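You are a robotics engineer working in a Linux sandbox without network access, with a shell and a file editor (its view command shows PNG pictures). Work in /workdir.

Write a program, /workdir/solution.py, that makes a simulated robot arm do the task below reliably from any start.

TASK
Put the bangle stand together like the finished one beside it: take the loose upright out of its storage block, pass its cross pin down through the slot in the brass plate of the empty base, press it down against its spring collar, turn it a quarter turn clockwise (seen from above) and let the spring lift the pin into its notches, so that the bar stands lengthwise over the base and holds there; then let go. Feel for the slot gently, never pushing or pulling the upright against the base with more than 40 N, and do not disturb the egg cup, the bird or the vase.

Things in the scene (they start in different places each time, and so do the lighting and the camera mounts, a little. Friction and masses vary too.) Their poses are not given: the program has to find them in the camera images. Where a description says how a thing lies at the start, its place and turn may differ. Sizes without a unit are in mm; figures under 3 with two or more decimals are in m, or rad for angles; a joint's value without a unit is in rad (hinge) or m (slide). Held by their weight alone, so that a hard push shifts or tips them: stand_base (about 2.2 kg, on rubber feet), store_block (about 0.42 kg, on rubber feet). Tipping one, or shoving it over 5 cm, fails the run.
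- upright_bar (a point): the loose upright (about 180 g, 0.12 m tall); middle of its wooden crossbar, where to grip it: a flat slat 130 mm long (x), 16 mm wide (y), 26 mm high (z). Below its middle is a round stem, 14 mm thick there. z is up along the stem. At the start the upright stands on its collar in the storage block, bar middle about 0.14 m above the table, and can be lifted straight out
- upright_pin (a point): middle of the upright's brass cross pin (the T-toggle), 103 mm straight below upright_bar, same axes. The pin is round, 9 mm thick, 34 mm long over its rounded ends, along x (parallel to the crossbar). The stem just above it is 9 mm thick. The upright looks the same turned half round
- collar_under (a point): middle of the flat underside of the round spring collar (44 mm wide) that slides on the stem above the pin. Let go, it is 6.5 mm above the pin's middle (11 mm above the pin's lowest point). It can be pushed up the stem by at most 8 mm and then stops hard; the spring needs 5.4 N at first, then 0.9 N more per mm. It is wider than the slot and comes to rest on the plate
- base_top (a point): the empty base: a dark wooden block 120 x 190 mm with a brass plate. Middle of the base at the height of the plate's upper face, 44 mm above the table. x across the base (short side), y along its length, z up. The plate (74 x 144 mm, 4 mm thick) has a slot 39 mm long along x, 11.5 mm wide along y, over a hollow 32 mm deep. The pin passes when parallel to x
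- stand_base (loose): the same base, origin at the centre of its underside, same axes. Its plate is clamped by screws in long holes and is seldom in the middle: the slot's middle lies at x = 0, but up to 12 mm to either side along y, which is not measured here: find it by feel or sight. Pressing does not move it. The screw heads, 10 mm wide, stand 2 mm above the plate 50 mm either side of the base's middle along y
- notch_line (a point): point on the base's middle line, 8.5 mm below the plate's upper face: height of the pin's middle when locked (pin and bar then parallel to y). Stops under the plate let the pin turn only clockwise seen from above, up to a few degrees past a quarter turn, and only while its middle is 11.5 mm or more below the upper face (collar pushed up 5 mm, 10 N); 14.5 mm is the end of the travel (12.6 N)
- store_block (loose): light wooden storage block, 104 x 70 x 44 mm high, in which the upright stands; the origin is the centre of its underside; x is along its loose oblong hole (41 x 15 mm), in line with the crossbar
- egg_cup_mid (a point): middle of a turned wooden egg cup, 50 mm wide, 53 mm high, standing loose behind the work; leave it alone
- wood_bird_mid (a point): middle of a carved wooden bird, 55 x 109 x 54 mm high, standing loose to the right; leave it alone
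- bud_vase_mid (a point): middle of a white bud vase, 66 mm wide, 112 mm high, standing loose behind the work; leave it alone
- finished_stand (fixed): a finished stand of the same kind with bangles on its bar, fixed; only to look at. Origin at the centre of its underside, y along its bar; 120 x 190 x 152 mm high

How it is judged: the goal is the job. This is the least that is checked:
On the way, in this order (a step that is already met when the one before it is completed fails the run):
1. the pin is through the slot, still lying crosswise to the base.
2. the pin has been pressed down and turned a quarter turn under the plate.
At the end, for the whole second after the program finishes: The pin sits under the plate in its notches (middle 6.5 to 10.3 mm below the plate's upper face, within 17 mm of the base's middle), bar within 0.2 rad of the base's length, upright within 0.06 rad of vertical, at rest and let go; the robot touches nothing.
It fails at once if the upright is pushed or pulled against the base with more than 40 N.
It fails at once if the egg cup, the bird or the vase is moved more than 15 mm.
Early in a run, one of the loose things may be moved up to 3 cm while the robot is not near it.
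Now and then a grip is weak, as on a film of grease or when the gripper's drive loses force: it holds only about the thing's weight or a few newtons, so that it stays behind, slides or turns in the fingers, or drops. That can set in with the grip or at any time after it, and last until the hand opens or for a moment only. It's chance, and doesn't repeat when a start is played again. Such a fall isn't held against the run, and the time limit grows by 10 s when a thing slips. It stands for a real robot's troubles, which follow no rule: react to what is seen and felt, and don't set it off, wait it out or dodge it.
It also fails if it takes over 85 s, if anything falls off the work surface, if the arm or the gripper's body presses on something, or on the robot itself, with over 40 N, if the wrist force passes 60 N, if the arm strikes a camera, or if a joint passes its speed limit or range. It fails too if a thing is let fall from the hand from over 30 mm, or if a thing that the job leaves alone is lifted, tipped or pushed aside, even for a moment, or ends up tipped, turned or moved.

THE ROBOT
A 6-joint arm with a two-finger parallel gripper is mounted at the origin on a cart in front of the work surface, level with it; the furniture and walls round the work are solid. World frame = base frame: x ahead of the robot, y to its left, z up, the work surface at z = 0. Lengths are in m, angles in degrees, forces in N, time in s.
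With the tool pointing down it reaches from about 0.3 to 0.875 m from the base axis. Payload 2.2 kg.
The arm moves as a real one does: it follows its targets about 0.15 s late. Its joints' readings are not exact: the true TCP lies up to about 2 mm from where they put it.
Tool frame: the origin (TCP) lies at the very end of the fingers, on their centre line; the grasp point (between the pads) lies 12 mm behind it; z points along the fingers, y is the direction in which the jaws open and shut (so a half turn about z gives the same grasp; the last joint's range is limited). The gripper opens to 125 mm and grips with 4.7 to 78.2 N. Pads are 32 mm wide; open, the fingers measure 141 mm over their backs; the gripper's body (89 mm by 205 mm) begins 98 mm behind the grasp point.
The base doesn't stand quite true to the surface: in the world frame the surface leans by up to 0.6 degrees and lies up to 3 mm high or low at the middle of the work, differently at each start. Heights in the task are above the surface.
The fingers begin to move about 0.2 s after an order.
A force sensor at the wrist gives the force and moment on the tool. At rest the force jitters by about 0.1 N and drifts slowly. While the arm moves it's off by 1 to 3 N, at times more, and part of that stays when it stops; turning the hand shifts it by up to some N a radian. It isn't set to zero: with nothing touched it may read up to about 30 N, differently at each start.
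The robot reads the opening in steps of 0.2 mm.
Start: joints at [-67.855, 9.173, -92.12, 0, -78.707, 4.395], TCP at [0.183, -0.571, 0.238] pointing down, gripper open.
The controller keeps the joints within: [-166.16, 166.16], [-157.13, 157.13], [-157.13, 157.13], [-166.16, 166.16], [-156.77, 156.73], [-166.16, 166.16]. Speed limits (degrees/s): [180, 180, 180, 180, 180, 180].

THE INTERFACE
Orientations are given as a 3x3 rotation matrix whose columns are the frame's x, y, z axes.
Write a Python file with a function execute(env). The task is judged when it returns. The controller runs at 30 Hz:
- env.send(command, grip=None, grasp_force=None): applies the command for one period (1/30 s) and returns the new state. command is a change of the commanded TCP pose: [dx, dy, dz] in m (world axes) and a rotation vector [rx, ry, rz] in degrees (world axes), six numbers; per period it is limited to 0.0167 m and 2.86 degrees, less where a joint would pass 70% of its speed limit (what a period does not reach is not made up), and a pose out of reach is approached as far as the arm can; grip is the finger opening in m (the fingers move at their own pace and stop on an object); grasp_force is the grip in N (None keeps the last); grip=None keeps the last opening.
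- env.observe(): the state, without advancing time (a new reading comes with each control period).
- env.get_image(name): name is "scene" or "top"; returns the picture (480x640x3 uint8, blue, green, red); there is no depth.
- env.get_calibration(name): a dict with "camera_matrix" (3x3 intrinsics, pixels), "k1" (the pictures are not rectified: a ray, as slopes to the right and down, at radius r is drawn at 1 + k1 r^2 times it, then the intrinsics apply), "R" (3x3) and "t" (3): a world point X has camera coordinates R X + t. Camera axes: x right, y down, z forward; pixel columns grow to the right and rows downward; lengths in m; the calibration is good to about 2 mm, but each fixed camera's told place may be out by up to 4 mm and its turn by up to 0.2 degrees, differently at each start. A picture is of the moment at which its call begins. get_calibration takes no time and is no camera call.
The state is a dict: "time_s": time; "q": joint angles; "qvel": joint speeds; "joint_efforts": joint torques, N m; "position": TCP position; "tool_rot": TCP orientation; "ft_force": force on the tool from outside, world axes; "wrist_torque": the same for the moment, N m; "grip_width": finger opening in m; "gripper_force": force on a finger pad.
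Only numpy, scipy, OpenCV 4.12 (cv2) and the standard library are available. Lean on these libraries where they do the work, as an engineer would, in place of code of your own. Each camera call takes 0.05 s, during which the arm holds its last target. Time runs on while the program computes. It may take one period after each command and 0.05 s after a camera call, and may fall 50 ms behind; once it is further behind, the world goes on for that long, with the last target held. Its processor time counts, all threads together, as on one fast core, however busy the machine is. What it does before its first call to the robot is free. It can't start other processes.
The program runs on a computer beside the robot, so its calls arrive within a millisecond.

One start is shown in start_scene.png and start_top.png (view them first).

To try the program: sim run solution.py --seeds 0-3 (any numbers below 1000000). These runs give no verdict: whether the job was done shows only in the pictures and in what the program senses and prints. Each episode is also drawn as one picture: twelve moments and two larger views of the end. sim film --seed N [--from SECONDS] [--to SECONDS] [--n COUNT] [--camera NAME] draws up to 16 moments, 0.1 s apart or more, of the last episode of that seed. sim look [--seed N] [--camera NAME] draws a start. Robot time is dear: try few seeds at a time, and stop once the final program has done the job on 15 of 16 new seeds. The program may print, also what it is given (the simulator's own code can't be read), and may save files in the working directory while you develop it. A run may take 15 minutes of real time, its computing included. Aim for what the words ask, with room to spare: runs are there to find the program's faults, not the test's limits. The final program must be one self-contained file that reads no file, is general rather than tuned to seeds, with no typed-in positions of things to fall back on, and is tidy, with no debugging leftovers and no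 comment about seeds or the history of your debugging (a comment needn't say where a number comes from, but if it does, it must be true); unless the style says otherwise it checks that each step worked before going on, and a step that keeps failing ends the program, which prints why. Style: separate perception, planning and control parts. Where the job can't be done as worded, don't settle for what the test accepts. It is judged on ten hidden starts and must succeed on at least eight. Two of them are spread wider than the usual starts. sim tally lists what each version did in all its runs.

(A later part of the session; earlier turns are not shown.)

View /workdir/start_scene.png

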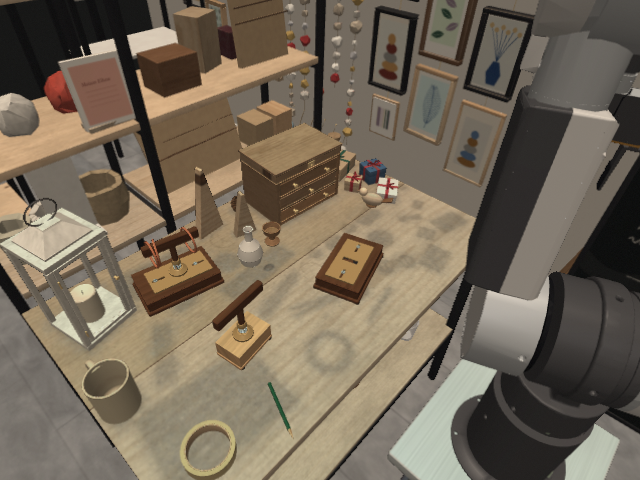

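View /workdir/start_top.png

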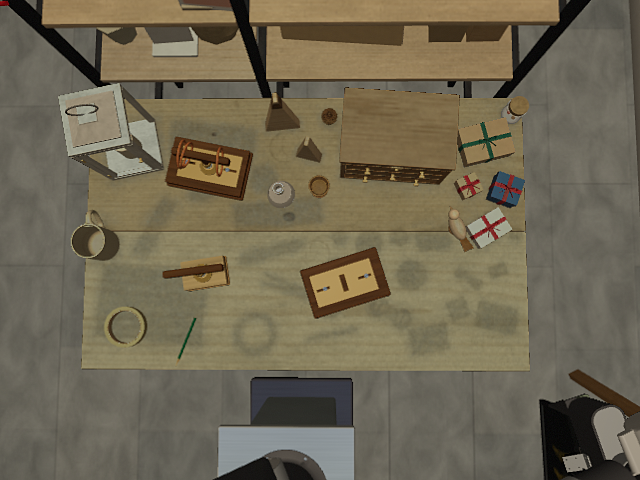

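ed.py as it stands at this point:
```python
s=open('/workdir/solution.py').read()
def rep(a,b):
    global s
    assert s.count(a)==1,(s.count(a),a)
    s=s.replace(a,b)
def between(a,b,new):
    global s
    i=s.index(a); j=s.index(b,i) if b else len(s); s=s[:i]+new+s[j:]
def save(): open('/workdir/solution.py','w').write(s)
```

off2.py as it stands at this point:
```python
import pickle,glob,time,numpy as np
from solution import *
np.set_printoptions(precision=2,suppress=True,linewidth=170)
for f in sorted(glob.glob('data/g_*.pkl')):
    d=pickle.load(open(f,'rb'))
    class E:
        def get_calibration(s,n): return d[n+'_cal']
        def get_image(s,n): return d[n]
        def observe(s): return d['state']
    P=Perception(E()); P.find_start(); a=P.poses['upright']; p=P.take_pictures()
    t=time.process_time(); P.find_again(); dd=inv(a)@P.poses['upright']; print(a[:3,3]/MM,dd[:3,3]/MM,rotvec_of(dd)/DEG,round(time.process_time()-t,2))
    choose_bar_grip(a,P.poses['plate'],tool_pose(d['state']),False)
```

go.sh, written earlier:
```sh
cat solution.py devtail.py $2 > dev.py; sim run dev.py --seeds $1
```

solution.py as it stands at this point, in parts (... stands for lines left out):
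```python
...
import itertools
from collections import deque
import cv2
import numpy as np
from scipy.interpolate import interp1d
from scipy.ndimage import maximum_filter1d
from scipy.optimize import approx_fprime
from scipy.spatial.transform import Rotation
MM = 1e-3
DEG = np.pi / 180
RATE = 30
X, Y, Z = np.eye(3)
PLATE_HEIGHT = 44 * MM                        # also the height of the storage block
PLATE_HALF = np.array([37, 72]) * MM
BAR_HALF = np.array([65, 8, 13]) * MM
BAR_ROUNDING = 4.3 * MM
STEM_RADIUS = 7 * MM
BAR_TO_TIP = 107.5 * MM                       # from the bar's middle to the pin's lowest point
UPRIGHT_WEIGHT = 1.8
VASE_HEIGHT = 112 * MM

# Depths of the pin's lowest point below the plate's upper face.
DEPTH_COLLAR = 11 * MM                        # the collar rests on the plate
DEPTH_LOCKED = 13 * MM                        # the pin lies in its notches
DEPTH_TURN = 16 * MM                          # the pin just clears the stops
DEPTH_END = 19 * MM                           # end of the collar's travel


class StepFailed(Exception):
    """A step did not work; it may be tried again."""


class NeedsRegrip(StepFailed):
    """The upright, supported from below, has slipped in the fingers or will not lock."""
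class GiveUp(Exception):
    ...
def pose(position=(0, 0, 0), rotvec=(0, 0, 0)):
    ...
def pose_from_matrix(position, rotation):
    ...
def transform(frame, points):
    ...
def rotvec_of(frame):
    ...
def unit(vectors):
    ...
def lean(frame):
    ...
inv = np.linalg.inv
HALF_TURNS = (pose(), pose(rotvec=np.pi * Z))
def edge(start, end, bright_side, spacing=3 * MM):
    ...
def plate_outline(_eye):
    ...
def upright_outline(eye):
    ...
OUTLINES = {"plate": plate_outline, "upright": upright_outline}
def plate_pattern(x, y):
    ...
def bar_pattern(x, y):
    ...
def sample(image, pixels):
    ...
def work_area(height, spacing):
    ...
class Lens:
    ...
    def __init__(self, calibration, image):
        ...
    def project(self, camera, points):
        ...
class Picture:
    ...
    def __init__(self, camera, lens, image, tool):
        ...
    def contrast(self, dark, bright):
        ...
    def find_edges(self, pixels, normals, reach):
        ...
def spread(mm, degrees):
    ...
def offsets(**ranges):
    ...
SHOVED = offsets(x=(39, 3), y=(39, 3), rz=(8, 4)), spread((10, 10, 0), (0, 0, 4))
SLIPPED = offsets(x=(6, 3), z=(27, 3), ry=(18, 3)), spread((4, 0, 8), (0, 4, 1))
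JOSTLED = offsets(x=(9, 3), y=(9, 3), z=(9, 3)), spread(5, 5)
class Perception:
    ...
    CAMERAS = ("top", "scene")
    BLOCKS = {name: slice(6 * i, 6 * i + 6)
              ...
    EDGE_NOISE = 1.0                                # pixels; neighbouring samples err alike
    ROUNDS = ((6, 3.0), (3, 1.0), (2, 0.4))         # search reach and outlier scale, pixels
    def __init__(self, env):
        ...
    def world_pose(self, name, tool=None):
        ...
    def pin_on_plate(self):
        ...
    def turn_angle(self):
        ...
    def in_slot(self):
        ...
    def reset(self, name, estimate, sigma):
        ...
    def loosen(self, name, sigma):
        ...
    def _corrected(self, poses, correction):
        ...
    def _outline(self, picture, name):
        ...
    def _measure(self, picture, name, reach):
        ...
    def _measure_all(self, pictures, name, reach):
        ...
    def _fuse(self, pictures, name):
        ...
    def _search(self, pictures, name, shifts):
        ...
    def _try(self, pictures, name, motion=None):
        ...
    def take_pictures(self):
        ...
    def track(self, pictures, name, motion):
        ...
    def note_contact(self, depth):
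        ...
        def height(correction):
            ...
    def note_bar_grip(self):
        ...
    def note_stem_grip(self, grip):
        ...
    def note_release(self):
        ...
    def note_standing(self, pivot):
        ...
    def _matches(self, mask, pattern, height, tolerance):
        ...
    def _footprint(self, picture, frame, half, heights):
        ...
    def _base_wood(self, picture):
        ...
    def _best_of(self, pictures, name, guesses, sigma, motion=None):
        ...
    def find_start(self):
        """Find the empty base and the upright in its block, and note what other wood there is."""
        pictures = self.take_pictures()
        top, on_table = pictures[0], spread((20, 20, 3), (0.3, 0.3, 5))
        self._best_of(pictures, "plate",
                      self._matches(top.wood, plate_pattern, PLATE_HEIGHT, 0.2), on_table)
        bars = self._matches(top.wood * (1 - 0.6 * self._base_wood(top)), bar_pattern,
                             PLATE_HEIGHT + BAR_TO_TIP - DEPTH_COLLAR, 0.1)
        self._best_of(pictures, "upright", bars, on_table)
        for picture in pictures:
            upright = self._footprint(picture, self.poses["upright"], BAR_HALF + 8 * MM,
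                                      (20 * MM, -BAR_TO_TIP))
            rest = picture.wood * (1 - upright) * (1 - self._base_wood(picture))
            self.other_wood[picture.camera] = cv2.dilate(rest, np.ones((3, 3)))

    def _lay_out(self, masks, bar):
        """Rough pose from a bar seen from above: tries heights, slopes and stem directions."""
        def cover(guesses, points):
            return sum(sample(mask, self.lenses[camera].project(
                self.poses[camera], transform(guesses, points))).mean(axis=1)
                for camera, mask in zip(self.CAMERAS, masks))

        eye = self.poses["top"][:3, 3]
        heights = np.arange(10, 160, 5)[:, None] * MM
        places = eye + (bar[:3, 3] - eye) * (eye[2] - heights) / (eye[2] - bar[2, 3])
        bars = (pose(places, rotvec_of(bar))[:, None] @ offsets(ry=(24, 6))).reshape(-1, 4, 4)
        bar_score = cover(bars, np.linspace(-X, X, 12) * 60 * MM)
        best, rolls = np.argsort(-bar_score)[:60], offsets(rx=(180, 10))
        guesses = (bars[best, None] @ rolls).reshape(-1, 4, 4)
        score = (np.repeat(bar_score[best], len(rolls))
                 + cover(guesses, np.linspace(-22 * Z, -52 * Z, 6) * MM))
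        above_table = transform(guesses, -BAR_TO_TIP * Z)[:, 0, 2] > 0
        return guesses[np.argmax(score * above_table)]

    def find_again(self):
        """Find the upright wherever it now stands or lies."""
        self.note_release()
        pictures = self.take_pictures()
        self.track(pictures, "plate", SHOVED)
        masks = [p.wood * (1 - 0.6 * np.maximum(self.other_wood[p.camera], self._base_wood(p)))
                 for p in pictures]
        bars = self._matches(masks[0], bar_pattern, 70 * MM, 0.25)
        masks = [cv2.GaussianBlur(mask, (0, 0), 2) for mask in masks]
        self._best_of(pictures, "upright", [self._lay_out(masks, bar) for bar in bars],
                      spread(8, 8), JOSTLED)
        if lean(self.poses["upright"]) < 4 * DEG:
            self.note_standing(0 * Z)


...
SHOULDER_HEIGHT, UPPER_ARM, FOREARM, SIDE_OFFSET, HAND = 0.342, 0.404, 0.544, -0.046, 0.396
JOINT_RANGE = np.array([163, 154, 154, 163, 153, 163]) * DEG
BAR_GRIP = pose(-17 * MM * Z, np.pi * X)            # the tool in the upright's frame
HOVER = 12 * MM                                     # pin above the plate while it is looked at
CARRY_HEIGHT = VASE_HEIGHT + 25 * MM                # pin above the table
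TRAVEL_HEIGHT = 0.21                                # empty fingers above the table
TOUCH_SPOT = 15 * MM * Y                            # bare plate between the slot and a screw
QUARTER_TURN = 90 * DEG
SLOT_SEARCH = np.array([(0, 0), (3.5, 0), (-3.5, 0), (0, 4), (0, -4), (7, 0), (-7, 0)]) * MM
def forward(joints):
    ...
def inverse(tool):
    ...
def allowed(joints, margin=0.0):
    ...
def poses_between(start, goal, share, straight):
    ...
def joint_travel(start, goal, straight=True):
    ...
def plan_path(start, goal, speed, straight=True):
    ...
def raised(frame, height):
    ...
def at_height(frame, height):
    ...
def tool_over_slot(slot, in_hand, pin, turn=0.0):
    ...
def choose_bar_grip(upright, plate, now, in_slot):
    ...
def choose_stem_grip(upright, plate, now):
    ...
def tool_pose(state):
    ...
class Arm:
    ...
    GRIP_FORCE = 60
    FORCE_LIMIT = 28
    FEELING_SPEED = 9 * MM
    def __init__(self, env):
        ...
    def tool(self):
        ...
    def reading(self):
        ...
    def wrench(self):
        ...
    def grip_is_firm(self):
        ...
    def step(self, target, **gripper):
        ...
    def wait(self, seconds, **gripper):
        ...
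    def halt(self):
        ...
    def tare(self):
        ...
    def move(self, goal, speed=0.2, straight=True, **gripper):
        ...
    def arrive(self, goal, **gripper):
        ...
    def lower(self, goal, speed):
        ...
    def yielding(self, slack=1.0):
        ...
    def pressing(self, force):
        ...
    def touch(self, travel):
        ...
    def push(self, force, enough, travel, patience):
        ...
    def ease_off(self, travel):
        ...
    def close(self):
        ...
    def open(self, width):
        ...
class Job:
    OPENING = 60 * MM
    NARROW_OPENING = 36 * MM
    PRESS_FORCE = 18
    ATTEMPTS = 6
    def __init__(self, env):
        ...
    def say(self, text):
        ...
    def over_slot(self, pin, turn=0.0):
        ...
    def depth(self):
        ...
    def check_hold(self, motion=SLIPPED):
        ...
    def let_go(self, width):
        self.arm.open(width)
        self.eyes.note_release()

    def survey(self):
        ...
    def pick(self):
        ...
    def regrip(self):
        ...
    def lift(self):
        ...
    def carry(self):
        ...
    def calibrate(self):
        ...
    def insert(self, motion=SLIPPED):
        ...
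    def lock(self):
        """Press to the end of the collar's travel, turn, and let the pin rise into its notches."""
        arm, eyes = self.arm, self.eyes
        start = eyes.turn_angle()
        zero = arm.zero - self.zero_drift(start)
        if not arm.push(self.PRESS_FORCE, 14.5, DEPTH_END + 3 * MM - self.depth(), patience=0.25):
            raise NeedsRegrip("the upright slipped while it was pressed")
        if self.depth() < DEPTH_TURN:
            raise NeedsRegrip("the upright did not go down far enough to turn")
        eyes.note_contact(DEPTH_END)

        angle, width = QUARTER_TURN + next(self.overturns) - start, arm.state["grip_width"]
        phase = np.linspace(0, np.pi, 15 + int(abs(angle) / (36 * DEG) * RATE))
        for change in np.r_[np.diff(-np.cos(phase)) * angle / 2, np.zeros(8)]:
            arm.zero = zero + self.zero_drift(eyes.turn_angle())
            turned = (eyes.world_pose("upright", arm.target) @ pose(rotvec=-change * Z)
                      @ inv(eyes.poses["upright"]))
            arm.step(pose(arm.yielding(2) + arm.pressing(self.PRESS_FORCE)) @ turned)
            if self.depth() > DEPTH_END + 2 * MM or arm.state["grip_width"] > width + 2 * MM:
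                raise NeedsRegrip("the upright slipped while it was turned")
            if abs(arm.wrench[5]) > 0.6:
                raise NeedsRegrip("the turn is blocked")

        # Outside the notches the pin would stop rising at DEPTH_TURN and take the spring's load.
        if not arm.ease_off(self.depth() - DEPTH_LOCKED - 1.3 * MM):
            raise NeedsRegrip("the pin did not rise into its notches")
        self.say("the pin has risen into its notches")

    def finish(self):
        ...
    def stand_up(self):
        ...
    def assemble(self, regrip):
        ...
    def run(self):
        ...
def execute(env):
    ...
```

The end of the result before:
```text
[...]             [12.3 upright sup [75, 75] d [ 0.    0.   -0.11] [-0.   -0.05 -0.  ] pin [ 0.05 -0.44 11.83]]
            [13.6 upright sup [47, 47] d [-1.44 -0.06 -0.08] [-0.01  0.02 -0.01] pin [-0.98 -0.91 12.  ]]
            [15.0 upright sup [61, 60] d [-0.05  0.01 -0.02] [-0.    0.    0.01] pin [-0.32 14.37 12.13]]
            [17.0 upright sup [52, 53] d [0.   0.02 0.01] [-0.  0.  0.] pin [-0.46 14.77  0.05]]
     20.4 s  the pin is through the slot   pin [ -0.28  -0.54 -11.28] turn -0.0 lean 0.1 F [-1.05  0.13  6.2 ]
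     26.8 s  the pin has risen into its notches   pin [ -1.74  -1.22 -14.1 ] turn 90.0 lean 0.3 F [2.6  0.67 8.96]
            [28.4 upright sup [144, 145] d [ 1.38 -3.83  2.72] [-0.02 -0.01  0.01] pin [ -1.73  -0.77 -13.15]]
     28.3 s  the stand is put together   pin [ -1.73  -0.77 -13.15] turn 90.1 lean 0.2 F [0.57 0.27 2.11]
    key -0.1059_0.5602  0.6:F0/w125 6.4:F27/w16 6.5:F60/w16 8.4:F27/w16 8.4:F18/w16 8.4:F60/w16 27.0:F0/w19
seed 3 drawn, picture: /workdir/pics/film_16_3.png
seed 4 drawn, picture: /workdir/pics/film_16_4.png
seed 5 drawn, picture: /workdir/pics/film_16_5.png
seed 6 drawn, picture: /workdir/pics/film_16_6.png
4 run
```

```bash
cd /workdir; cat > lg.py <<'E'
import pickle,sys,numpy as np
np.set_printoptions(precision=2,suppress=True,linewidth=170)
log,pics,cal,_=pickle.load(open('data/s_%s.pkl'%sys.argv[1],'rb')); a,b=map(float,sys.argv[2:4]); n=int(sys.argv[4]); cum=np.zeros(3); z=None
for i,(st,c,k) in enumerate(log):
    cum=cum+c[:3]
    if a<st['time_s']<b and i%n==0:
        if z is None: z=cum-st['position']; f0=st['ft_force']
        print('%.2f'%st['time_s'],st['position']*1e3,(cum-z)*1e3,np.degrees(st['tool_rot'][:2,2]),st['ft_force']-f0,st['wrist_torque'][2].round(2),'%.1f'%(st['grip_width']*1e3),round(st['gripper_force'],1))
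E
python3 lg.py -0.0745_0.5946 19 27.5 3; python3 lg.py -0.1059_0.5602 8.25 8.6 1
```

View /workdir/pics/film_16_4.png

```text
19.01 [558.71  51.48 130.76] [558.71  51.48 130.76] [-0.18 -0.16] [0. 0. 0.] -0.01 15.8 59.7
19.11 [558.72  51.48 129.95] [558.68  51.43 129.97] [-0.17 -0.17] [-0.16 -0.19 -0.33] -0.01 15.8 59.7
19.21 [558.79  51.49 129.2 ] [558.66  51.37 129.15] [-0.16 -0.17] [-0.37 -0.32  0.12] -0.01 15.8 59.7
19.31 [558.75  51.5  128.39] [558.62  51.29 128.34] [-0.16 -0.16] [-0.1  -0.68 -0.01] -0.01 15.8 59.7
19.41 [558.74  51.52 127.56] [558.58  51.19 127.54] [-0.16 -0.15] [-0.41 -0.62 -0.01] 0.0 15.8 59.7
19.51 [558.7   51.62 126.72] [558.53  51.09 126.74] [-0.15 -0.14] [-0.48 -0.5  -0.02] 0.01 15.8 59.7
19.61 [558.71  51.66 125.97] [558.48  50.99 125.92] [-0.15 -0.13] [-0.28 -0.48  0.22] 0.01 15.8 59.7
19.71 [558.79  51.69 125.44] [558.43  50.9  125.15] [-0.13 -0.13] [-0.64 -0.11  1.86] 0.01 15.8 59.7
19.81 [558.87  51.7  125.34] [558.37  50.82 124.57] [-0.12 -0.13] [-1.47  0.27  5.82] -0.01 15.8 59.7
19.91 [559.02  51.7  124.82] [558.25  50.74 124.32] [-0.09 -0.13] [-1.35 -0.11  6.33] -0.0 15.8 59.7
20.01 [558.99  51.69 124.19] [558.13  50.65 123.42] [-0.08 -0.13] [-1.07 -0.03  6.99] -0.0 15.8 59.7
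20.11 [558.97  51.68 123.5 ] [558.03  50.57 122.52] [-0.06 -0.13] [-1.2   0.26  7.23] -0.0 15.8 59.7
20.21 [558.98  51.64 122.81] [557.93  50.51 121.62] [-0.05 -0.11] [-1.25  0.61  8.26] -0.01 15.8 59.7
20.31 [559.    51.65 122.09] [557.84  50.47 120.72] [-0.04 -0.1 ] [-1.37  0.4   8.86] -0.01 15.8 59.7
20.41 [558.98  51.63 121.35] [557.72  50.42 119.82] [-0.03 -0.1 ] [-1.18  0.75  9.43] -0.01 15.8 59.7
20.51 [558.97  51.61 120.59] [557.61  50.38 118.95] [-0.02 -0.1 ] [-1.51  0.83 10.13] -0.01 15.8 59.7
20.61 [558.99  51.65 119.92] [557.49  50.35 118.15] [-0.01 -0.09] [-1.7   0.82 10.8 ] -0.01 15.8 59.7
20.71 [558.98  51.64 119.24] [557.35  50.32 117.43] [ 0.   -0.09] [-1.84  0.66 11.51] -0.01 15.8 59.7
20.81 [558.98  51.67 118.68] [557.19  50.29 116.76] [ 0.02 -0.09] [-1.93  0.85 11.8 ] -0.03 15.8 59.7
20.91 [558.95  51.66 118.1 ] [557.04  50.26 116.15] [ 0.03 -0.09] [-1.79  0.83 12.34] -0.02 15.8 59.7
21.01 [558.93  51.65 117.6 ] [556.88  50.24 115.57] [ 0.05 -0.08] [-1.9   1.18 12.62] -0.02 15.8 59.7
21.11 [558.95  51.68 117.23] [556.71  50.23 115.04] [ 0.07 -0.08] [-1.96  1.33 14.57] -0.01 15.8 59.6
21.21 [558.96  51.67 117.18] [556.52  50.24 114.67] [ 0.08 -0.08] [-2.47  1.41 16.38] -0.02 15.8 59.6
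21.31 [558.98  51.68 117.15] [556.29  50.26 114.52] [ 0.1  -0.08] [-2.57  1.57 18.18] -0.02 15.8 59.6
21.41 [558.98  51.7  117.14] [556.03  50.29 114.56] [ 0.11 -0.08] [-2.92  1.83 19.64] -0.02 15.8 59.6
21.51 [558.97  51.68 117.11] [555.87  50.32 114.76] [ 0.12 -0.08] [-2.73  2.14 20.75] -0.02 15.8 59.6
21.61 [559.1   51.61 117.15] [555.72  50.37 115.07] [ 0.14 -0.08] [-2.38  1.39 19.94] 0.0 15.8 59.6
21.71 [559.25  51.52 117.14] [555.64  50.41 115.3 ] [ 0.19 -0.09] [-1.39  0.93 18.57] 0.02 15.8 59.6
21.81 [559.46  51.45 117.2 ] [555.67  50.46 115.38] [ 0.23 -0.09] [-1.08  0.57 17.18] 0.04 15.8 59.6
21.91 [559.64  51.39 117.22] [555.7   50.52 115.31] [ 0.26 -0.09] [-0.73  0.26 16.57] 0.04 15.8 59.6
22.01 [559.83  51.37 117.2 ] [555.74  50.59 115.19] [ 0.28 -0.09] [ 0.11  0.78 16.59] 0.03 15.8 59.6
22.11 [560.    51.38 117.2 ] [555.8   50.67 115.08] [ 0.31 -0.09] [-0.23  0.4  15.92] 0.04 15.8 59.6
22.21 [560.23  51.41 117.23] [555.86  50.75 114.9 ] [ 0.34 -0.09] [ 0.45  0.47 15.  ] 0.05 15.8 59.6
22.31 [560.42  51.42 117.22] [555.94  50.84 114.64] [ 0.37 -0.08] [ 0.65  0.2  14.94] 0.05 15.8 59.6
22.41 [560.65  51.45 117.23] [556.03  50.93 114.35] [ 0.4  -0.08] [ 0.29  0.51 15.69] 0.06 15.8 59.6
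22.51 [560.9   51.49 117.25] [556.13  51.01 114.11] [ 0.44 -0.07] [-0.07  0.62 15.71] 0.06 15.8 59.6
22.61 [561.19  51.54 117.22] [556.25  51.1  113.89] [ 0.46 -0.07] [ 0.22  0.78 16.64] 0.07 15.8 59.6
22.71 [561.45  51.55 117.19] [556.37  51.17 113.79] [ 0.49 -0.07] [-0.79  0.03 19.19] 0.08 15.8 59.6
22.81 [561.64  51.6  117.16] [556.5   51.24 113.9 ] [ 0.51 -0.07] [-2.18  1.33 19.97] 0.08 15.8 59.6
22.91 [561.78  51.64 117.2 ] [556.64  51.29 114.11] [ 0.52 -0.06] [-0.39  0.78 19.77] 0.09 15.8 59.6
23.01 [561.79  51.67 117.18] [556.79  51.34 114.29] [ 0.52 -0.06] [-1.19  2.07 19.5 ] 0.1 15.8 59.6
23.11 [561.81  51.69 117.17] [556.93  51.37 114.47] [ 0.52 -0.06] [-1.76  1.9  19.53] 0.1 15.8 59.6
23.21 [561.83  51.71 117.19] [557.07  51.39 114.65] [ 0.52 -0.06] [-1.5   2.95 19.29] 0.12 15.8 59.6
23.31 [561.86  51.79 117.18] [557.21  51.4  114.8 ] [ 0.51 -0.04] [-1.53  2.49 18.5 ] 0.12 15.8 59.6
23.41 [561.9   51.88 117.17] [557.34  51.39 114.9 ] [ 0.51 -0.03] [-1.59  2.42 18.41] 0.13 15.8 59.6
23.51 [561.98  51.9  117.21] [557.46  51.38 114.95] [ 0.51 -0.03] [-2.16  2.44 18.21] 0.12 15.8 59.6
23.61 [562.03  52.01 117.2 ] [557.58  51.37 114.97] [ 0.51 -0.02] [-2.67  2.69 17.48] 0.13 15.8 59.6
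23.71 [562.09  52.07 117.2 ] [557.68  51.34 114.95] [ 0.51 -0.01] [-2.34  2.49 17.93] 0.13 15.8 59.6
23.81 [562.1   52.1  117.17] [557.76  51.32 114.98] [ 0.51 -0.01] [-2.29  2.41 18.44] 0.13 15.8 59.6
23.91 [562.08  52.15 117.17] [557.84  51.29 115.05] [ 0.5 -0. ] [-2.01  3.33 17.88] 0.14 15.8 59.6
24.01 [562.03  52.26 117.2 ] [557.9   51.27 115.1 ] [0.49 0.01] [-3.16  4.32 18.38] 0.15 15.8 59.6
24.11 [561.95  52.33 117.17] [557.94  51.25 115.17] [0.47 0.02] [-2.68  4.32 18.43] 0.16 15.8 59.6
24.21 [561.86  52.45 117.14] [557.97  51.24 115.26] [0.46 0.03] [-3.36  4.35 18.39] 0.16 15.8 59.6
24.31 [561.82  52.52 117.16] [557.99  51.23 115.34] [0.46 0.04] [-3.52  4.59 18.56] 0.17 15.8 59.6
24.41 [561.78  52.56 117.15] [557.99  51.23 115.42] [0.45 0.05] [-3.69  4.71 18.37] 0.18 15.8 59.6
24.51 [561.75  52.6  117.15] [557.99  51.23 115.49] [0.44 0.05] [-3.59  4.98 18.01] 0.19 15.8 59.6
24.61 [561.74  52.61 117.17] [557.99  51.23 115.52] [0.44 0.05] [-3.51  4.89 17.92] 0.18 15.8 59.6
24.71 [561.73  52.59 117.15] [557.99  51.23 115.89] [0.44 0.05] [-3.62  4.96 17.8 ] 0.19 15.8 59.6
24.81 [561.68  52.6  117.16] [557.99  51.23 116.43] [0.43 0.05] [-3.18  4.8  17.35] 0.16 15.8 59.6
24.91 [561.66  52.62 117.19] [557.99  51.23 116.97] [0.42 0.05] [-2.96  4.67 15.79] 0.17 15.8 59.6
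25.01 [561.63  52.63 117.24] [557.99  51.23 117.51] [0.41 0.05] [-2.54  4.74 14.69] 0.16 15.8 59.7
25.11 [561.56  52.61 117.25] [557.99  51.23 118.05] [0.39 0.05] [-1.97  4.57 13.18] 0.15 15.8 59.7
25.21 [561.47  52.64 117.38] [557.99  51.23 118.59] [0.38 0.06] [-1.56  4.94 12.03] 0.13 15.8 59.7
25.31 [561.44  52.67 117.87] [557.99  51.23 119.13] [0.38 0.06] [-1.89  4.72 11.64] 0.13 15.8 59.7
25.41 [561.41  52.65 118.29] [557.99  51.23 119.67] [0.38 0.06] [-1.79  4.8  11.29] 0.13 15.8 59.7
25.51 [561.39  52.64 118.73] [557.99  51.23 120.21] [0.38 0.06] [-1.77  4.42 10.78] 0.13 15.8 59.7
25.61 [561.38  52.67 119.22] [557.99  51.23 120.75] [0.38 0.06] [-1.46  4.68 10.49] 0.12 15.8 59.7
25.71 [561.38  52.64 119.67] [557.99  51.23 121.29] [0.38 0.06] [-1.26  4.68 10.03] 0.12 15.8 59.7
25.81 [561.35  52.65 120.13] [557.99  51.23 121.83] [0.38 0.06] [-1.45  4.63  9.86] 0.12 15.8 59.7
25.91 [561.32  52.65 120.58] [557.99  51.23 122.37] [0.37 0.06] [-1.15  4.7   9.48] 0.12 15.8 59.7
26.01 [561.3   52.66 121.04] [557.99  51.23 122.91] [0.37 0.07] [-1.42  4.87  9.49] 0.11 15.8 59.7
26.11 [561.27  52.68 121.48] [557.99  51.23 123.45] [0.37 0.07] [-1.15  4.68  9.1 ] 0.12 15.8 59.7
26.21 [561.26  52.67 121.93] [557.99  51.23 122.71] [0.37 0.07] [-1.32  4.69  8.2 ] 0.12 15.8 59.7
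26.31 [561.23  52.66 122.  ] [557.99  51.23 122.71] [0.37 0.07] [-1.09  4.65  8.23] 0.11 15.8 59.7
26.41 [561.24  52.65 122.03] [557.99  51.23 122.71] [0.37 0.06] [-1.18  4.68  8.24] 0.12 15.8 59.7
26.51 [558.48  52.95 120.12] [557.99  51.23 122.71] [0.02 0.11] [-4.    5.05  0.59] 0.1 32.9 0.0
26.61 [559.15  52.86 121.23] [557.99  51.23 122.71] [0.09 0.11] [-1.84  5.06  2.58] 0.11 55.0 0.0
26.71 [557.56  52.38 120.3 ] [557.99  51.23 122.71] [-0.12  0.09] [-2.95  4.89  0.88] 0.1 59.3 0.0
26.81 [558.16  52.18 121.07] [557.99  51.23 126.37] [-0.05  0.08] [-2.02  5.04  1.84] 0.09 59.9 0.0
26.91 [555.39  51.46 121.8 ] [557.99  51.23 136.72] [-0.39  0.01] [-3.86  5.3   0.38] 0.09 60.1 0.0
27.01 [555.74  51.32 130.36] [557.99  51.23 152.05] [-0.36 -0.01] [-2.72  5.52  0.27] 0.1 60.1 0.0
27.11 [557.55  51.47 145.48] [557.99  51.23 169.84] [-0.15  0.  ] [-3.85  5.54  0.44] 0.09 60.1 0.0
27.21 [558.47  51.59 162.99] [557.99  51.23 187.12] [-0.02  0.02] [-2.22  6.36  1.55] 0.1 60.1 0.0
27.31 [558.99  51.66 180.51] [557.99  51.23 201.05] [0.07 0.03] [-2.6   5.71  1.03] 0.09 60.1 0.0
27.41 [559.32  51.69 195.54] [557.99  51.23 209.3 ] [0.13 0.03] [-2.82  5.14  1.39] 0.08 60.1 0.0
8.28 [558.62 -90.34 229.99] [558.62 -90.34 229.99] [ 0.11 -0.  ] [0. 0. 0.] -0.36 15.8 59.7
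8.32 [557.48 -86.36 230.05] [556.72 -83.57 229.99] [ 0.11 -0.01] [ 0.62 -0.79  0.86] -0.36 15.8 59.7
8.35 [556.03 -81.64 230.01] [554.67 -76.24 229.99] [ 0.08 -0.  ] [ 0.24 -1.12  1.22] -0.35 15.8 59.7
8.38 [554.45 -76.16 229.95] [552.48 -68.41 229.99] [0.07 0.02] [-0.69 -0.26 -0.14] -0.35 16.0 26.7
8.42 [552.73 -70.19 230.04] [550.16 -60.11 229.99] [ 0.05 -0.  ] [0.27 1.12 0.85] -0.34 16.0 17.6
8.45 [550.91 -63.55 230.1 ] [547.72 -51.41 229.99] [0.05 0.01] [ 0.5   0.93 -0.07] -0.34 15.8 60.0
8.48 [548.84 -56.41 230.2 ] [545.19 -42.35 229.99] [0.03 0.  ] [0.27 0.29 0.77] -0.34 15.8 60.0
8.52 [546.72 -48.67 230.22] [542.57 -32.99 229.99] [0.03 0.01] [0.28 0.83 0.63] -0.32 15.8 60.0
8.55 [544.48 -40.49 230.34] [539.88 -23.39 229.99] [0.02 0.01] [0.36 0.29 1.67] -0.31 15.8 60.0
8.58 [542.17 -31.89 230.42] [537.15 -13.6  229.99] [0.03 0.01] [0.97 0.97 1.12] -0.31 15.8 60.0
```

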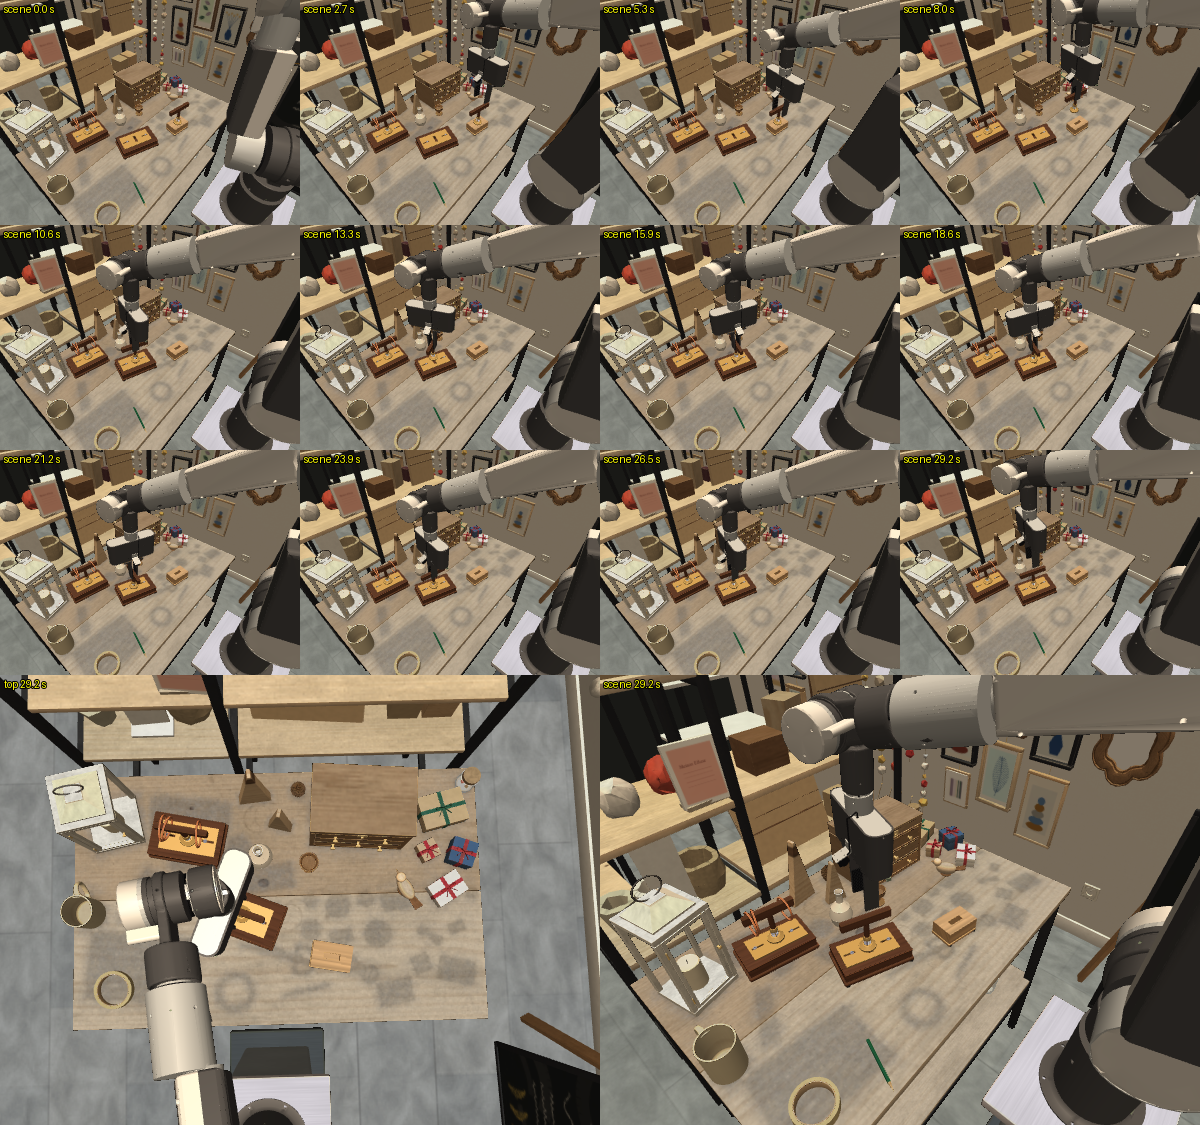

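```bash
cd /workdir; python3 - <<'E'
from ed import *
rep('''        self.arm.open(width)
        self.eyes.note_release()
''','''        self.eyes.note_release()
        self.arm.open(width)
''')
rep('''        self.note_release()
        pictures = self.take_pictures()
        self.track''','''        pictures = self.take_pictures()
        self.track''')
rep('''            arm.step(pose(arm.yielding(2) + arm.pressing(self.PRESS_FORCE)) @ turned)
''','''            centring = -0.05 * eyes.poses["plate"][:3, :2] @ eyes.pin_on_plate()[:2]
            arm.step(pose(centring + arm.yielding(2) + arm.pressing(self.PRESS_FORCE)) @ turned)
''')
rep("offsets(rx=(180, 10))","offsets(rx=(130, 10))")
rep('''        self._best_of(pictures, "upright", [self._lay_out(masks, bar) for bar in bars],
                      spread(8, 8), JOSTLED)
''','''        guesses = [self._lay_out(masks, bar) for bar in bars]
        guesses.append(pose(self._along_sight(bars[0], STANDING_HEIGHT), rotvec_of(bars[0])))
        self._best_of(pictures, "upright", guesses, spread(8, 8), JOSTLED)
''')
rep('''        eye = self.poses["top"][:3, 3]
        heights = np.arange(10, 160, 5)[:, None] * MM
        places = eye + (bar[:3, 3] - eye) * (eye[2] - heights) / (eye[2] - bar[2, 3])
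''','''        places = self._along_sight(bar, np.arange(10, 160, 5)[:, None] * MM)
''')
rep('''    def _lay_out(''','''    def _along_sight(self, frame, height):
        """The point at this height on the top camera's line of sight through a frame."""
        eye = self.poses["top"][:3, 3]
        return eye + (frame[:3, 3] - eye) * (eye[2] - height) / (eye[2] - frame[2, 3])

    def _lay_out(''')
rep('''bar_pattern,
                             PLATE_HEIGHT + BAR_TO_TIP - DEPTH_COLLAR, 0.1)''','''bar_pattern,
                             STANDING_HEIGHT, 0.1)''')
rep('''# end of the collar's travel
''','''# end of the collar's travel
STANDING_HEIGHT = PLATE_HEIGHT + BAR_TO_TIP - DEPTH_COLLAR      # of the bar's middle
''')
save()
E
python3 off2.py
cat > syn.py <<'E'
import pickle,glob,sys,numpy as np
import solution as S
from solution import *
np.set_printoptions(precision=1,suppress=True,linewidth=190)
rng=np.random.default_rng(0)
for f in sorted(glob.glob(sys.argv[1])):
    log,pics,cal,SN=pickle.load(open(f,'rb'))
    class E:
        i=0
        def get_calibration(s,n): return cal[n]
        def get_image(s,n): return pics[s.i+(n=='scene')][2]
        def observe(s): return pics[s.i+1][1]
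    e=E(); P=Perception(e); print(f)
    for e.i,n,kind,poses,cov,held in SN:
        if kind not in('SHOVED','SLIPPED'): continue
        p=P.take_pictures(); P.poses,P.covariance,P.held=dict(poses),cov.copy(),held; m=getattr(S,kind)
        try: P.track(p,n,m)
        except StepFailed: print('   fails'); continue
        ref=dict(P.poses); rp=P.pin_on_plate(); errs=[]
        for k in range(8):
            if kind=='SHOVED': a=rng.uniform(0,7); d=pose(rng.uniform(8,30)*MM*np.array([np.cos(a),np.sin(a),0]),rng.uniform(-5,5)*DEG*Z)
            else: d=pose(np.array([rng.uniform(-2,2),0,rng.uniform(-5,22)])*MM,rng.uniform(-10,10)*DEG*Y)
            P.poses,P.covariance={**poses,n:ref[n]@d},cov.copy()
            try: mv=P.track(p,n,m); errs.append(np.linalg.norm(P.pin_on_plate()-rp)/MM*(1 if mv else -1))
            except StepFailed: errs.append(np.nan)
        print('   %.1f'%e.observe()['time_s'],n,kind,np.array(errs))
E
python3 syn.py 'data/s_*.pkl'
```

```text
[537.84  68.27 141.71] [0.13 0.12 0.48] [-0.03  0.05  0.13] 0.62
[ 623.02 -102.63  141.11] [0.77 0.43 1.93] [0.   0.   0.01] 0.64
[566.27 248.7  141.2 ] [0.02 0.07 0.33] [ 0.03 -0.01 -0.09] 0.57
[ 547.   -218.24  140.73] [-0.01  0.27  0.24] [0.01 0.04 0.05] 0.54
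[518.86 150.29 143.8 ] [-0.01  0.25  0.37] [0.   0.09 0.21] 0.54
[ 447.69 -169.7   143.48] [0.23 0.34 0.53] [-0.03 -0.05 -0.01] 0.58
[ 446.6  -116.12  141.48] [-0.1   0.15  0.39] [0.05 0.03 0.02] 0.54
[560.76 -99.56 141.65] [ 0.32 -0.06  0.67] [ 0.01  0.   -0.  ] 0.57
data/s_-0.0745_0.5946.pkl
   3.5 upright SHOVED [0.1 0.1 0.1 0.1 0.1 0.1 0.1 0.1]
   9.7 plate SHOVED [0.2 0.2 0.2 0.2 0.2 0.2 0.2 0.2]
   9.7 upright SLIPPED [ 0.6  0.6 -0.7  0.6  0.7  0.6  0.6  0.6]
   11.8 upright SLIPPED [0.1 0.2 0.1 0.1 0.1 0.2 0.1 0.1]
   13.2 upright SLIPPED [  1.2   0.8   2.3   0.8   1.5   1.3 -17.8   0.6]
   14.5 upright SLIPPED [1.5 1.7 0.5 0.2 0.7 0.7 1.7 0.7]
   16.5 upright SLIPPED [ 0.3  0.8  0.5 -7.6  0.3  0.3  0.3  0.4]
data/s_-0.0762_0.5646.pkl
   3.6 upright SHOVED [0.1 0.1 0.1 0.1 0.1 0.1 0.1 0.1]
   10.7 plate SHOVED [0.1 0.1 0.1 0.1 0.1 0.1 0.1 0.1]
   10.7 upright SLIPPED [0.5 0.2 0.4 0.3 0.4 0.3 0.3 0.4]
   12.8 upright SLIPPED [0.1 0.1 0.1 0.1 0.1 0.1 0.1 0.1]
   14.2 upright SLIPPED [0.3 0.4 0.3 0.5 0.2 0.2 0.4 0.3]
   15.5 upright SLIPPED [-4.9  1.5  1.3  0.5  1.   0.5  0.4 -3.8]
   17.6 upright SLIPPED [ 4.   2.4  0.5  2.8  1.7 -8.4 -1.1  0.2]
data/s_-0.0767_0.5770.pkl
   3.8 upright SHOVED [0.1 0.1 0.1 0.1 0.1 0.1 0.1 0.1]
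   10.0 plate SHOVED [0.3 0.3 0.3 0.3 0.3 0.3 0.3 0.3]
   10.0 upright SLIPPED [ 0.4  0.4  0.4  0.5 -1.4  0.5  0.5  0.4]
   12.2 upright SLIPPED [0.5 0.6 0.5 0.5 0.6 0.7 0.6 0.7]
   13.6 upright SLIPPED [0.3 0.5 0.9 0.6 0.7 1.3 0.5 1.2]
   14.9 upright SLIPPED [  4.2   2.6   4.1 -14.5   3.9   4.    3.6  -8.6]
   16.9 upright SLIPPED [3.5 5.  3.9 3.9 4.1 3.4 3.3 4.4]
data/s_-0.1059_0.5602.pkl
   3.9 upright SHOVED [0.1 0.1 0.1 0.1 0.1 0.1 0.1 0.1]
   10.2 plate SHOVED [0.3 0.3 0.3 0.3 0.3 0.3 0.3 0.3]
   10.2 upright SLIPPED [-5.   0.2  0.2  0.5 -1.1  0.2  0.2  0.4]
   12.3 upright SLIPPED [0.3 0.6 0.2 0.2 0.4 0.4 0.3 0.3]
   13.6 upright SLIPPED [ 0.3  1.1  4.3  5.2  5.8  3.4  3.1 -8.1]
   15.0 upright SLIPPED [-6.4  0.1  0.5  0.   0.4 -9.9  0.1  0.2]
   17.0 upright SLIPPED [ 1.2  0.4  0.9  0.8  0.3 -5.1 -7.3  1.2]
```

```bash
cd /workdir; cat > h_drop.py <<'E'

SUFFIX='_drop'; _D={'n':0}
def HOOK(r,c,k):
    when=25+int(abs(r.cal['top']['t'][0])*1e6)%55
    if PHASE[0]=='carry' and _D['n']<11 and len(r.log)-PHASE[1]>=when:
        _D['n']+=1
        if _D['n']==1: print('DROP at',r.log[-1][0]['time_s'],r.log[-1][0]['position'])
        k=dict(k,grip=0.02 if _D['n']<11 else 0.0)
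    return c,k
E
bash go.sh 7-9 h_drop.py
```

```text
seed 7: ran (68.73 s, 2.79 s of it while the program computed)
  peaks (forces smoothed over 0.04 s; joint_speed as a share of its limit): {'wrist_N': 28.02, 'joint_speed': 0.42}
  printed:
            [4.7 upright sup [135, 136] d [-0.09 -0.06 -0.09] [-0.   -0.06 -0.03] pin [ -51.79 -397.9    -7.92]]
    DROP at 10.1667 [ 0.4  -0.14  0.23]
     10.8 s  the upright slid out of the fingers   pin [ 0.56 -0.84 92.92] turn 90.0 lean 0.1 F [-0.45 -1.11  1.74]
            [13.4 plate sup [-78, 246] d [11.8  10.37  0.56] [-0.07  0.   -0.02] pin [-11.24 -11.37  92.59]]
            [find [-78, 246, 79, 42, -43, 4] [744.78 105.7   18.04] lean 28.6 slope -0.03]
            [18.4 upright sup [18, 18] d [ 0.18 -0.17  0.21] [0.36 0.13 0.07] pin [-293.94 -470.63 -122.15]]
     20.7 s  the tool met something on its way down   pin [-293.94 -470.63 -122.15] turn -2.7 lean 28.2 F [ 0.01 -0.05  0.74]
            [25.2 plate sup [246, 246] d [ 0.1  -0.18  0.39] [-0.05  0.    0.01] pin [-293.95 -470.27 -122.82]]
            [find [246, 246, 71, 57, 18, 11] [744.02 103.51  24.05] lean 8.9 slope 0.00]
            [30.3 upright sup [71, 74] d [1.1  0.23 2.16] [ 1.72 -0.22 -0.23] pin [-292.35 -397.42 -125.81]]
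     32.3 s  the tool met something on its way down   pin [-292.35 -397.42 -125.81] turn -2.5 lean 10.6 F [0.21 0.14 0.42]
            [36.7 plate sup [246, 246] d [ 0.05 -0.11  0.24] [-0.04 -0.    0.01] pin [-292.36 -397.22 -126.24]]
            [find [246, 246, 70, -9, -23, 5] [743.47 103.45  24.27] lean 8.8 slope 0.00]
            [41.9 upright sup [71, 73] d [ 0.82 -0.    1.11] [ 1.49 -0.21 -0.26] pin [-292.48 -397.75 -127.06]]
     43.8 s  the tool met something on its way down   pin [-292.48 -397.75 -127.06] turn -2.5 lean 10.3 F [0.77 0.78 1.69]
            [48.3 plate sup [246, 246] d [ 0.03 -0.08  0.19] [-0.03 -0.    0.01] pin [-292.49 -397.59 -127.36]]
            [find [246, 246, 78, 15, -26, -7] [743.42 105.55  18.31] lean 28.1 slope -0.04]
            [53.5 upright sup [10, 9] d [-0.12 -0.   -0.04] [0.29 0.2  0.13] pin [-294.21 -469.09 -124.41]]
     55.8 s  the tool met something on its way down   pin [-294.21 -469.09 -124.41] turn -2.9 lean 27.9 F [-0.01 -0.08  0.38]
            [60.4 plate sup [246, 246] d [ 0.02 -0.06  0.14] [-0.02 -0.    0.  ] pin [-294.2  -468.94 -124.66]]
            [find [246, 246, 76, 46, -70, 10] [742.24 104.16  25.86] lean 10.0 slope -0.04]
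            [65.5 upright sup [72, 72] d [0.13 0.04 0.38] [ 0.78 -0.29 -0.07] pin [-296.62 -397.67 -126.89]]
     67.4 s  the tool met something on its way down   pin [-296.62 -397.67 -126.89] turn -2.7 lean 10.7 F [-0.17  0.45  1.81]
    Stopped: no attempts are left; the last one failed because the tool met something on its way down
    key -0.1026_0.5586_drop  0.4:F0/w125 7.1:F28/w16 7.1:F60/w16 10.4:F0/w18 20.0:F16/w60 20.1:F5/w60 20.1:F11/w60 20.2:F5/w60 20.3:F0/w60 31.7:F9/w60 31.7:F14/w60 31.8:F9/w60 31.9:F3/w60 43.2:F7/w60 43.3:F14/w60 43.4:F9/w60 43.4:F3/w60 55.1:F21/w60 55.1:F6/w60 55.1:F11/w60 55.2:F6/w60 55.3:F0/w60 66.8:F6/w60 66.8:F10/w60 66.9:F15/w60 67.0:F10/w60 67.0:F3/w60
seed 8: ran (63.51 s, 1.18 s of it while the program computed)
  peaks (forces smoothed over 0.04 s; joint_speed as a share of its limit): {'wrist_N': 18.67, 'joint_speed': 0.5}
  printed:
            [3.3 upright sup [75, 75] d [0.03 0.05 0.02] [-0.    0.01  0.01] pin [-201.34 -468.3   -10.34]]
    DROP at 7.425 [ 0.47 -0.27  0.23]
      8.1 s  the upright slid out of the fingers   pin [-171.99 -401.43   93.95] turn 124.8 lean 0.1 F [ 0.2 -0.3  1.5]
            [10.9 plate sup [-17, 253] d [15.45 -1.19  0.41] [ 0.03  0.02 -0.02] pin [-187.28 -400.15   94.1 ]]
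            [find [-17, 253, 226, -117] [ 365.52 -432.34   11.21] lean 100.3 slope -0.01]
     10.8 s  the upright has fallen over   pin [-303.88 -512.19  -14.63] turn 34.3 lean 100.3 F [ 1.13 -3.91  1.3 ]
            [25.1 upright sup [22, 26] d [ 0.17  2.03 -0.79] [ 0.37  0.06 -0.91] pin [ -0.89 -17.91  34.31]]
            [26.0 upright sup [19, 15] d [ 0.03 -0.01  0.01] [ 0.23  0.09 -0.02] pin [  0.06 -14.79  14.94]]
            [28.2 upright sup [22, 18] d [ 0.02 -0.01  0.01] [ 0.07  0.08 -0.  ] pin [  0.09 -15.     0.01]]
     32.0 s  the pin is through the slot   pin [ -0.02   2.79 -11.37] turn 0.1 lean 0.1 F [-0.61 -0.11  6.29]
            [37.8 upright sup [85, 86] d [0.57 2.78 0.39] [ 0.17 -0.31  0.24] pin [ -1.27  -0.58 -11.21]]
            [44.0 plate sup [182, 181] d [ 0.03 -0.07  0.13] [0.01 0.   0.02] pin [-0.01  0.14 34.78]]
            [44.1 upright sup [69, 57] d [-0.61  0.01 -0.22] [-0.01 -0.09  0.04] pin [-0.18 -0.86 34.64]]
            [45.9 upright sup [74, 74] d [ 0.01 -0.02 -0.09] [0.   0.02 0.03] pin [-0.27 -0.21 11.35]]
            [47.2 upright sup [49, 49] d [ 0.35  0.04 -0.01] [-0.01 -0.04  0.01] pin [-0.03 -0.06 11.69]]
            [48.5 upright sup [66, 67] d [ 0.09 -0.06 -0.08] [ 0.    0.04 -0.03] pin [ -0.03 -14.79  11.69]]
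            [50.6 upright sup [67, 68] d [ 0.04 -0.02  0.  ] [ 0.   -0.01  0.02] pin [  0.31 -15.    -0.13]]
     54.0 s  the pin is through the slot   pin [  0.71   0.02 -11.38] turn -0.0 lean 0.1 F [-1.09 -0.41  6.12]
     60.4 s  the pin has risen into its notches   pin [ -1.89  -0.02 -14.07] turn 90.0 lean 0.3 F [1.47 0.28 8.7 ]
            [62.1 upright sup [115, 118] d [-0.35 -1.    0.79] [ 0.05  0.12 -0.  ] pin [ -0.97  -0.66 -13.28]]
     62.0 s  the stand is put together   pin [ -0.97  -0.66 -13.28] turn 90.0 lean 0.3 F [-0.19 -0.34  1.65]
    key -0.0815_0.5804_drop  0.6:F0/w125 5.7:F5/w16 5.8:F60/w16 7.7:F0/w18 19.1:F60/w13 32.2:F0/w16 40.2:F7/w16 40.2:F60/w16 60.7:F0/w19
seed 9: ran (71.91 s, 2.27 s of it while the program computed)
  peaks (forces smoothed over 0.04 s; joint_speed as a share of its limit): {'wrist_N': 32.16, 'joint_speed': 0.4}
  printed:
            [4.6 upright sup [102, 102] d [-0.12  0.04  0.01] [-0.02 -0.01  0.  ] pin [ 95.63 283.93 -11.74]]
    DROP at 8.775 [0.44 0.07 0.23]
      9.4 s  the upright slid out of the fingers   pin [ 64.86 186.37  94.78] turn 71.9 lean 0.2 F [-0.4   1.28  0.84]
            [12.6 plate sup [-83, 239] d [19.85  3.53  0.86] [-0.02  0.   -0.02] pin [ 44.86 183.08  94.62]]
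            [find [-83, 239, 105, 4] [ 393.88 -104.9    24.61] lean 39.3 slope 0.31]
     12.5 s  the upright has fallen over   pin [  26.86  173.25 -104.45] turn 15.2 lean 39.3 F [-1.66 -0.03  1.79]
     20.9 s  the tool met something on its way down   pin [  26.86  173.25 -104.45] turn 15.2 lean 39.3 F [-0.02  0.63  0.66]
            [25.0 plate sup [239, 239] d [-0.03  0.33  0.5 ] [-0.    0.01 -0.  ] pin [  26.89  173.08 -104.55]]
            [find [239, 239, 109, -5] [ 395.87 -104.88   24.99] lean 39.7 slope 0.30]
     24.9 s  the upright has fallen over   pin [  28.77  173.38 -104.21] turn 15.4 lean 39.7 F [ 4.54 -2.02  0.83]
     33.2 s  the tool met something on its way down   pin [  28.77  173.38 -104.21] turn 15.4 lean 39.7 F [ 0.5  -0.65  0.69]
            [37.4 plate sup [239, 239] d [-0.02  0.19  0.3 ] [ 0.    0.01 -0.  ] pin [  28.81  173.27 -104.29]]
            [find [239, 239, 113, 1] [ 396.52 -105.44   25.35] lean 39.4 slope 0.31]
     37.2 s  the upright has fallen over   pin [  30.02  171.52 -104.64] turn 15.0 lean 39.4 F [ 4.54 -2.81  1.5 ]
     45.6 s  the tool met something on its way down   pin [  30.02  171.52 -104.64] turn 15.0 lean 39.4 F [-0.32  0.65  0.71]
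            [49.8 plate sup [239, 239] d [-0.01  0.12  0.2 ] [0.   0.01 0.  ] pin [  30.06  171.42 -104.7 ]]
            [find [239, 239, 111, -1] [ 397.75 -105.     24.44] lean 40.3 slope 0.31]
     49.6 s  the upright has fallen over   pin [  31.53  173.1  -104.73] turn 15.2 lean 40.3 F [ 4.69 -2.48  0.83]
     58.0 s  the tool met something on its way down   pin [  31.53  173.1  -104.73] turn 15.2 lean 40.3 F [-0.58  0.43  1.3 ]
            [62.2 plate sup [239, 239] d [-0.01  0.08  0.15] [ 0.    0.01 -0.  ] pin [  31.55  173.04 -104.77]]
            [find [239, 239, 79, -4] [ 398.49 -104.42   23.57] lean 41.1 slope 0.33]
     62.1 s  the upright has fallen over   pin [  33.44  174.18 -104.77] turn 14.8 lean 41.1 F [ 4.03 -2.55  1.76]
     70.5 s  the tool met something on its way down   pin [  33.44  174.18 -104.77] turn 14.8 lean 41.1 F [-0.19  0.21  0.55]
    Stopped: no attempts are left; the last one failed because the tool met something on its way down
    key -0.0756_0.5728_drop  0.6:F0/w125 7.1:F11/w16 7.1:F60/w16 9.0:F0/w18 19.7:F8/w36 19.8:F15/w36 19.8:F10/w36 19.9:F5/w36 19.9:F1/w36 32.0:F7/w36 32.1:F13/w36 32.2:F5/w36 32.3:F0/w36 44.5:F7/w36 44.5:F14/w36 44.6:F10/w36 44.6:F5/w36 44.7:F0/w36 56.9:F8/w36 57.0:F15/w36 57.0:F10/w36 57.0:F5/w36 57.1:F0/w36 69.4:F8/w36 69.4:F16/w36 69.5:F10/w36 69.5:F5/w36 69.6:F1/w36
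seed 7 drawn, picture: /workdir/pics/film_19_7.png
seed 8 drawn, picture: /workdir/pics/film_19_8.png
seed 9 drawn, picture: /workdir/pics/film_19_9.png
3 run
```

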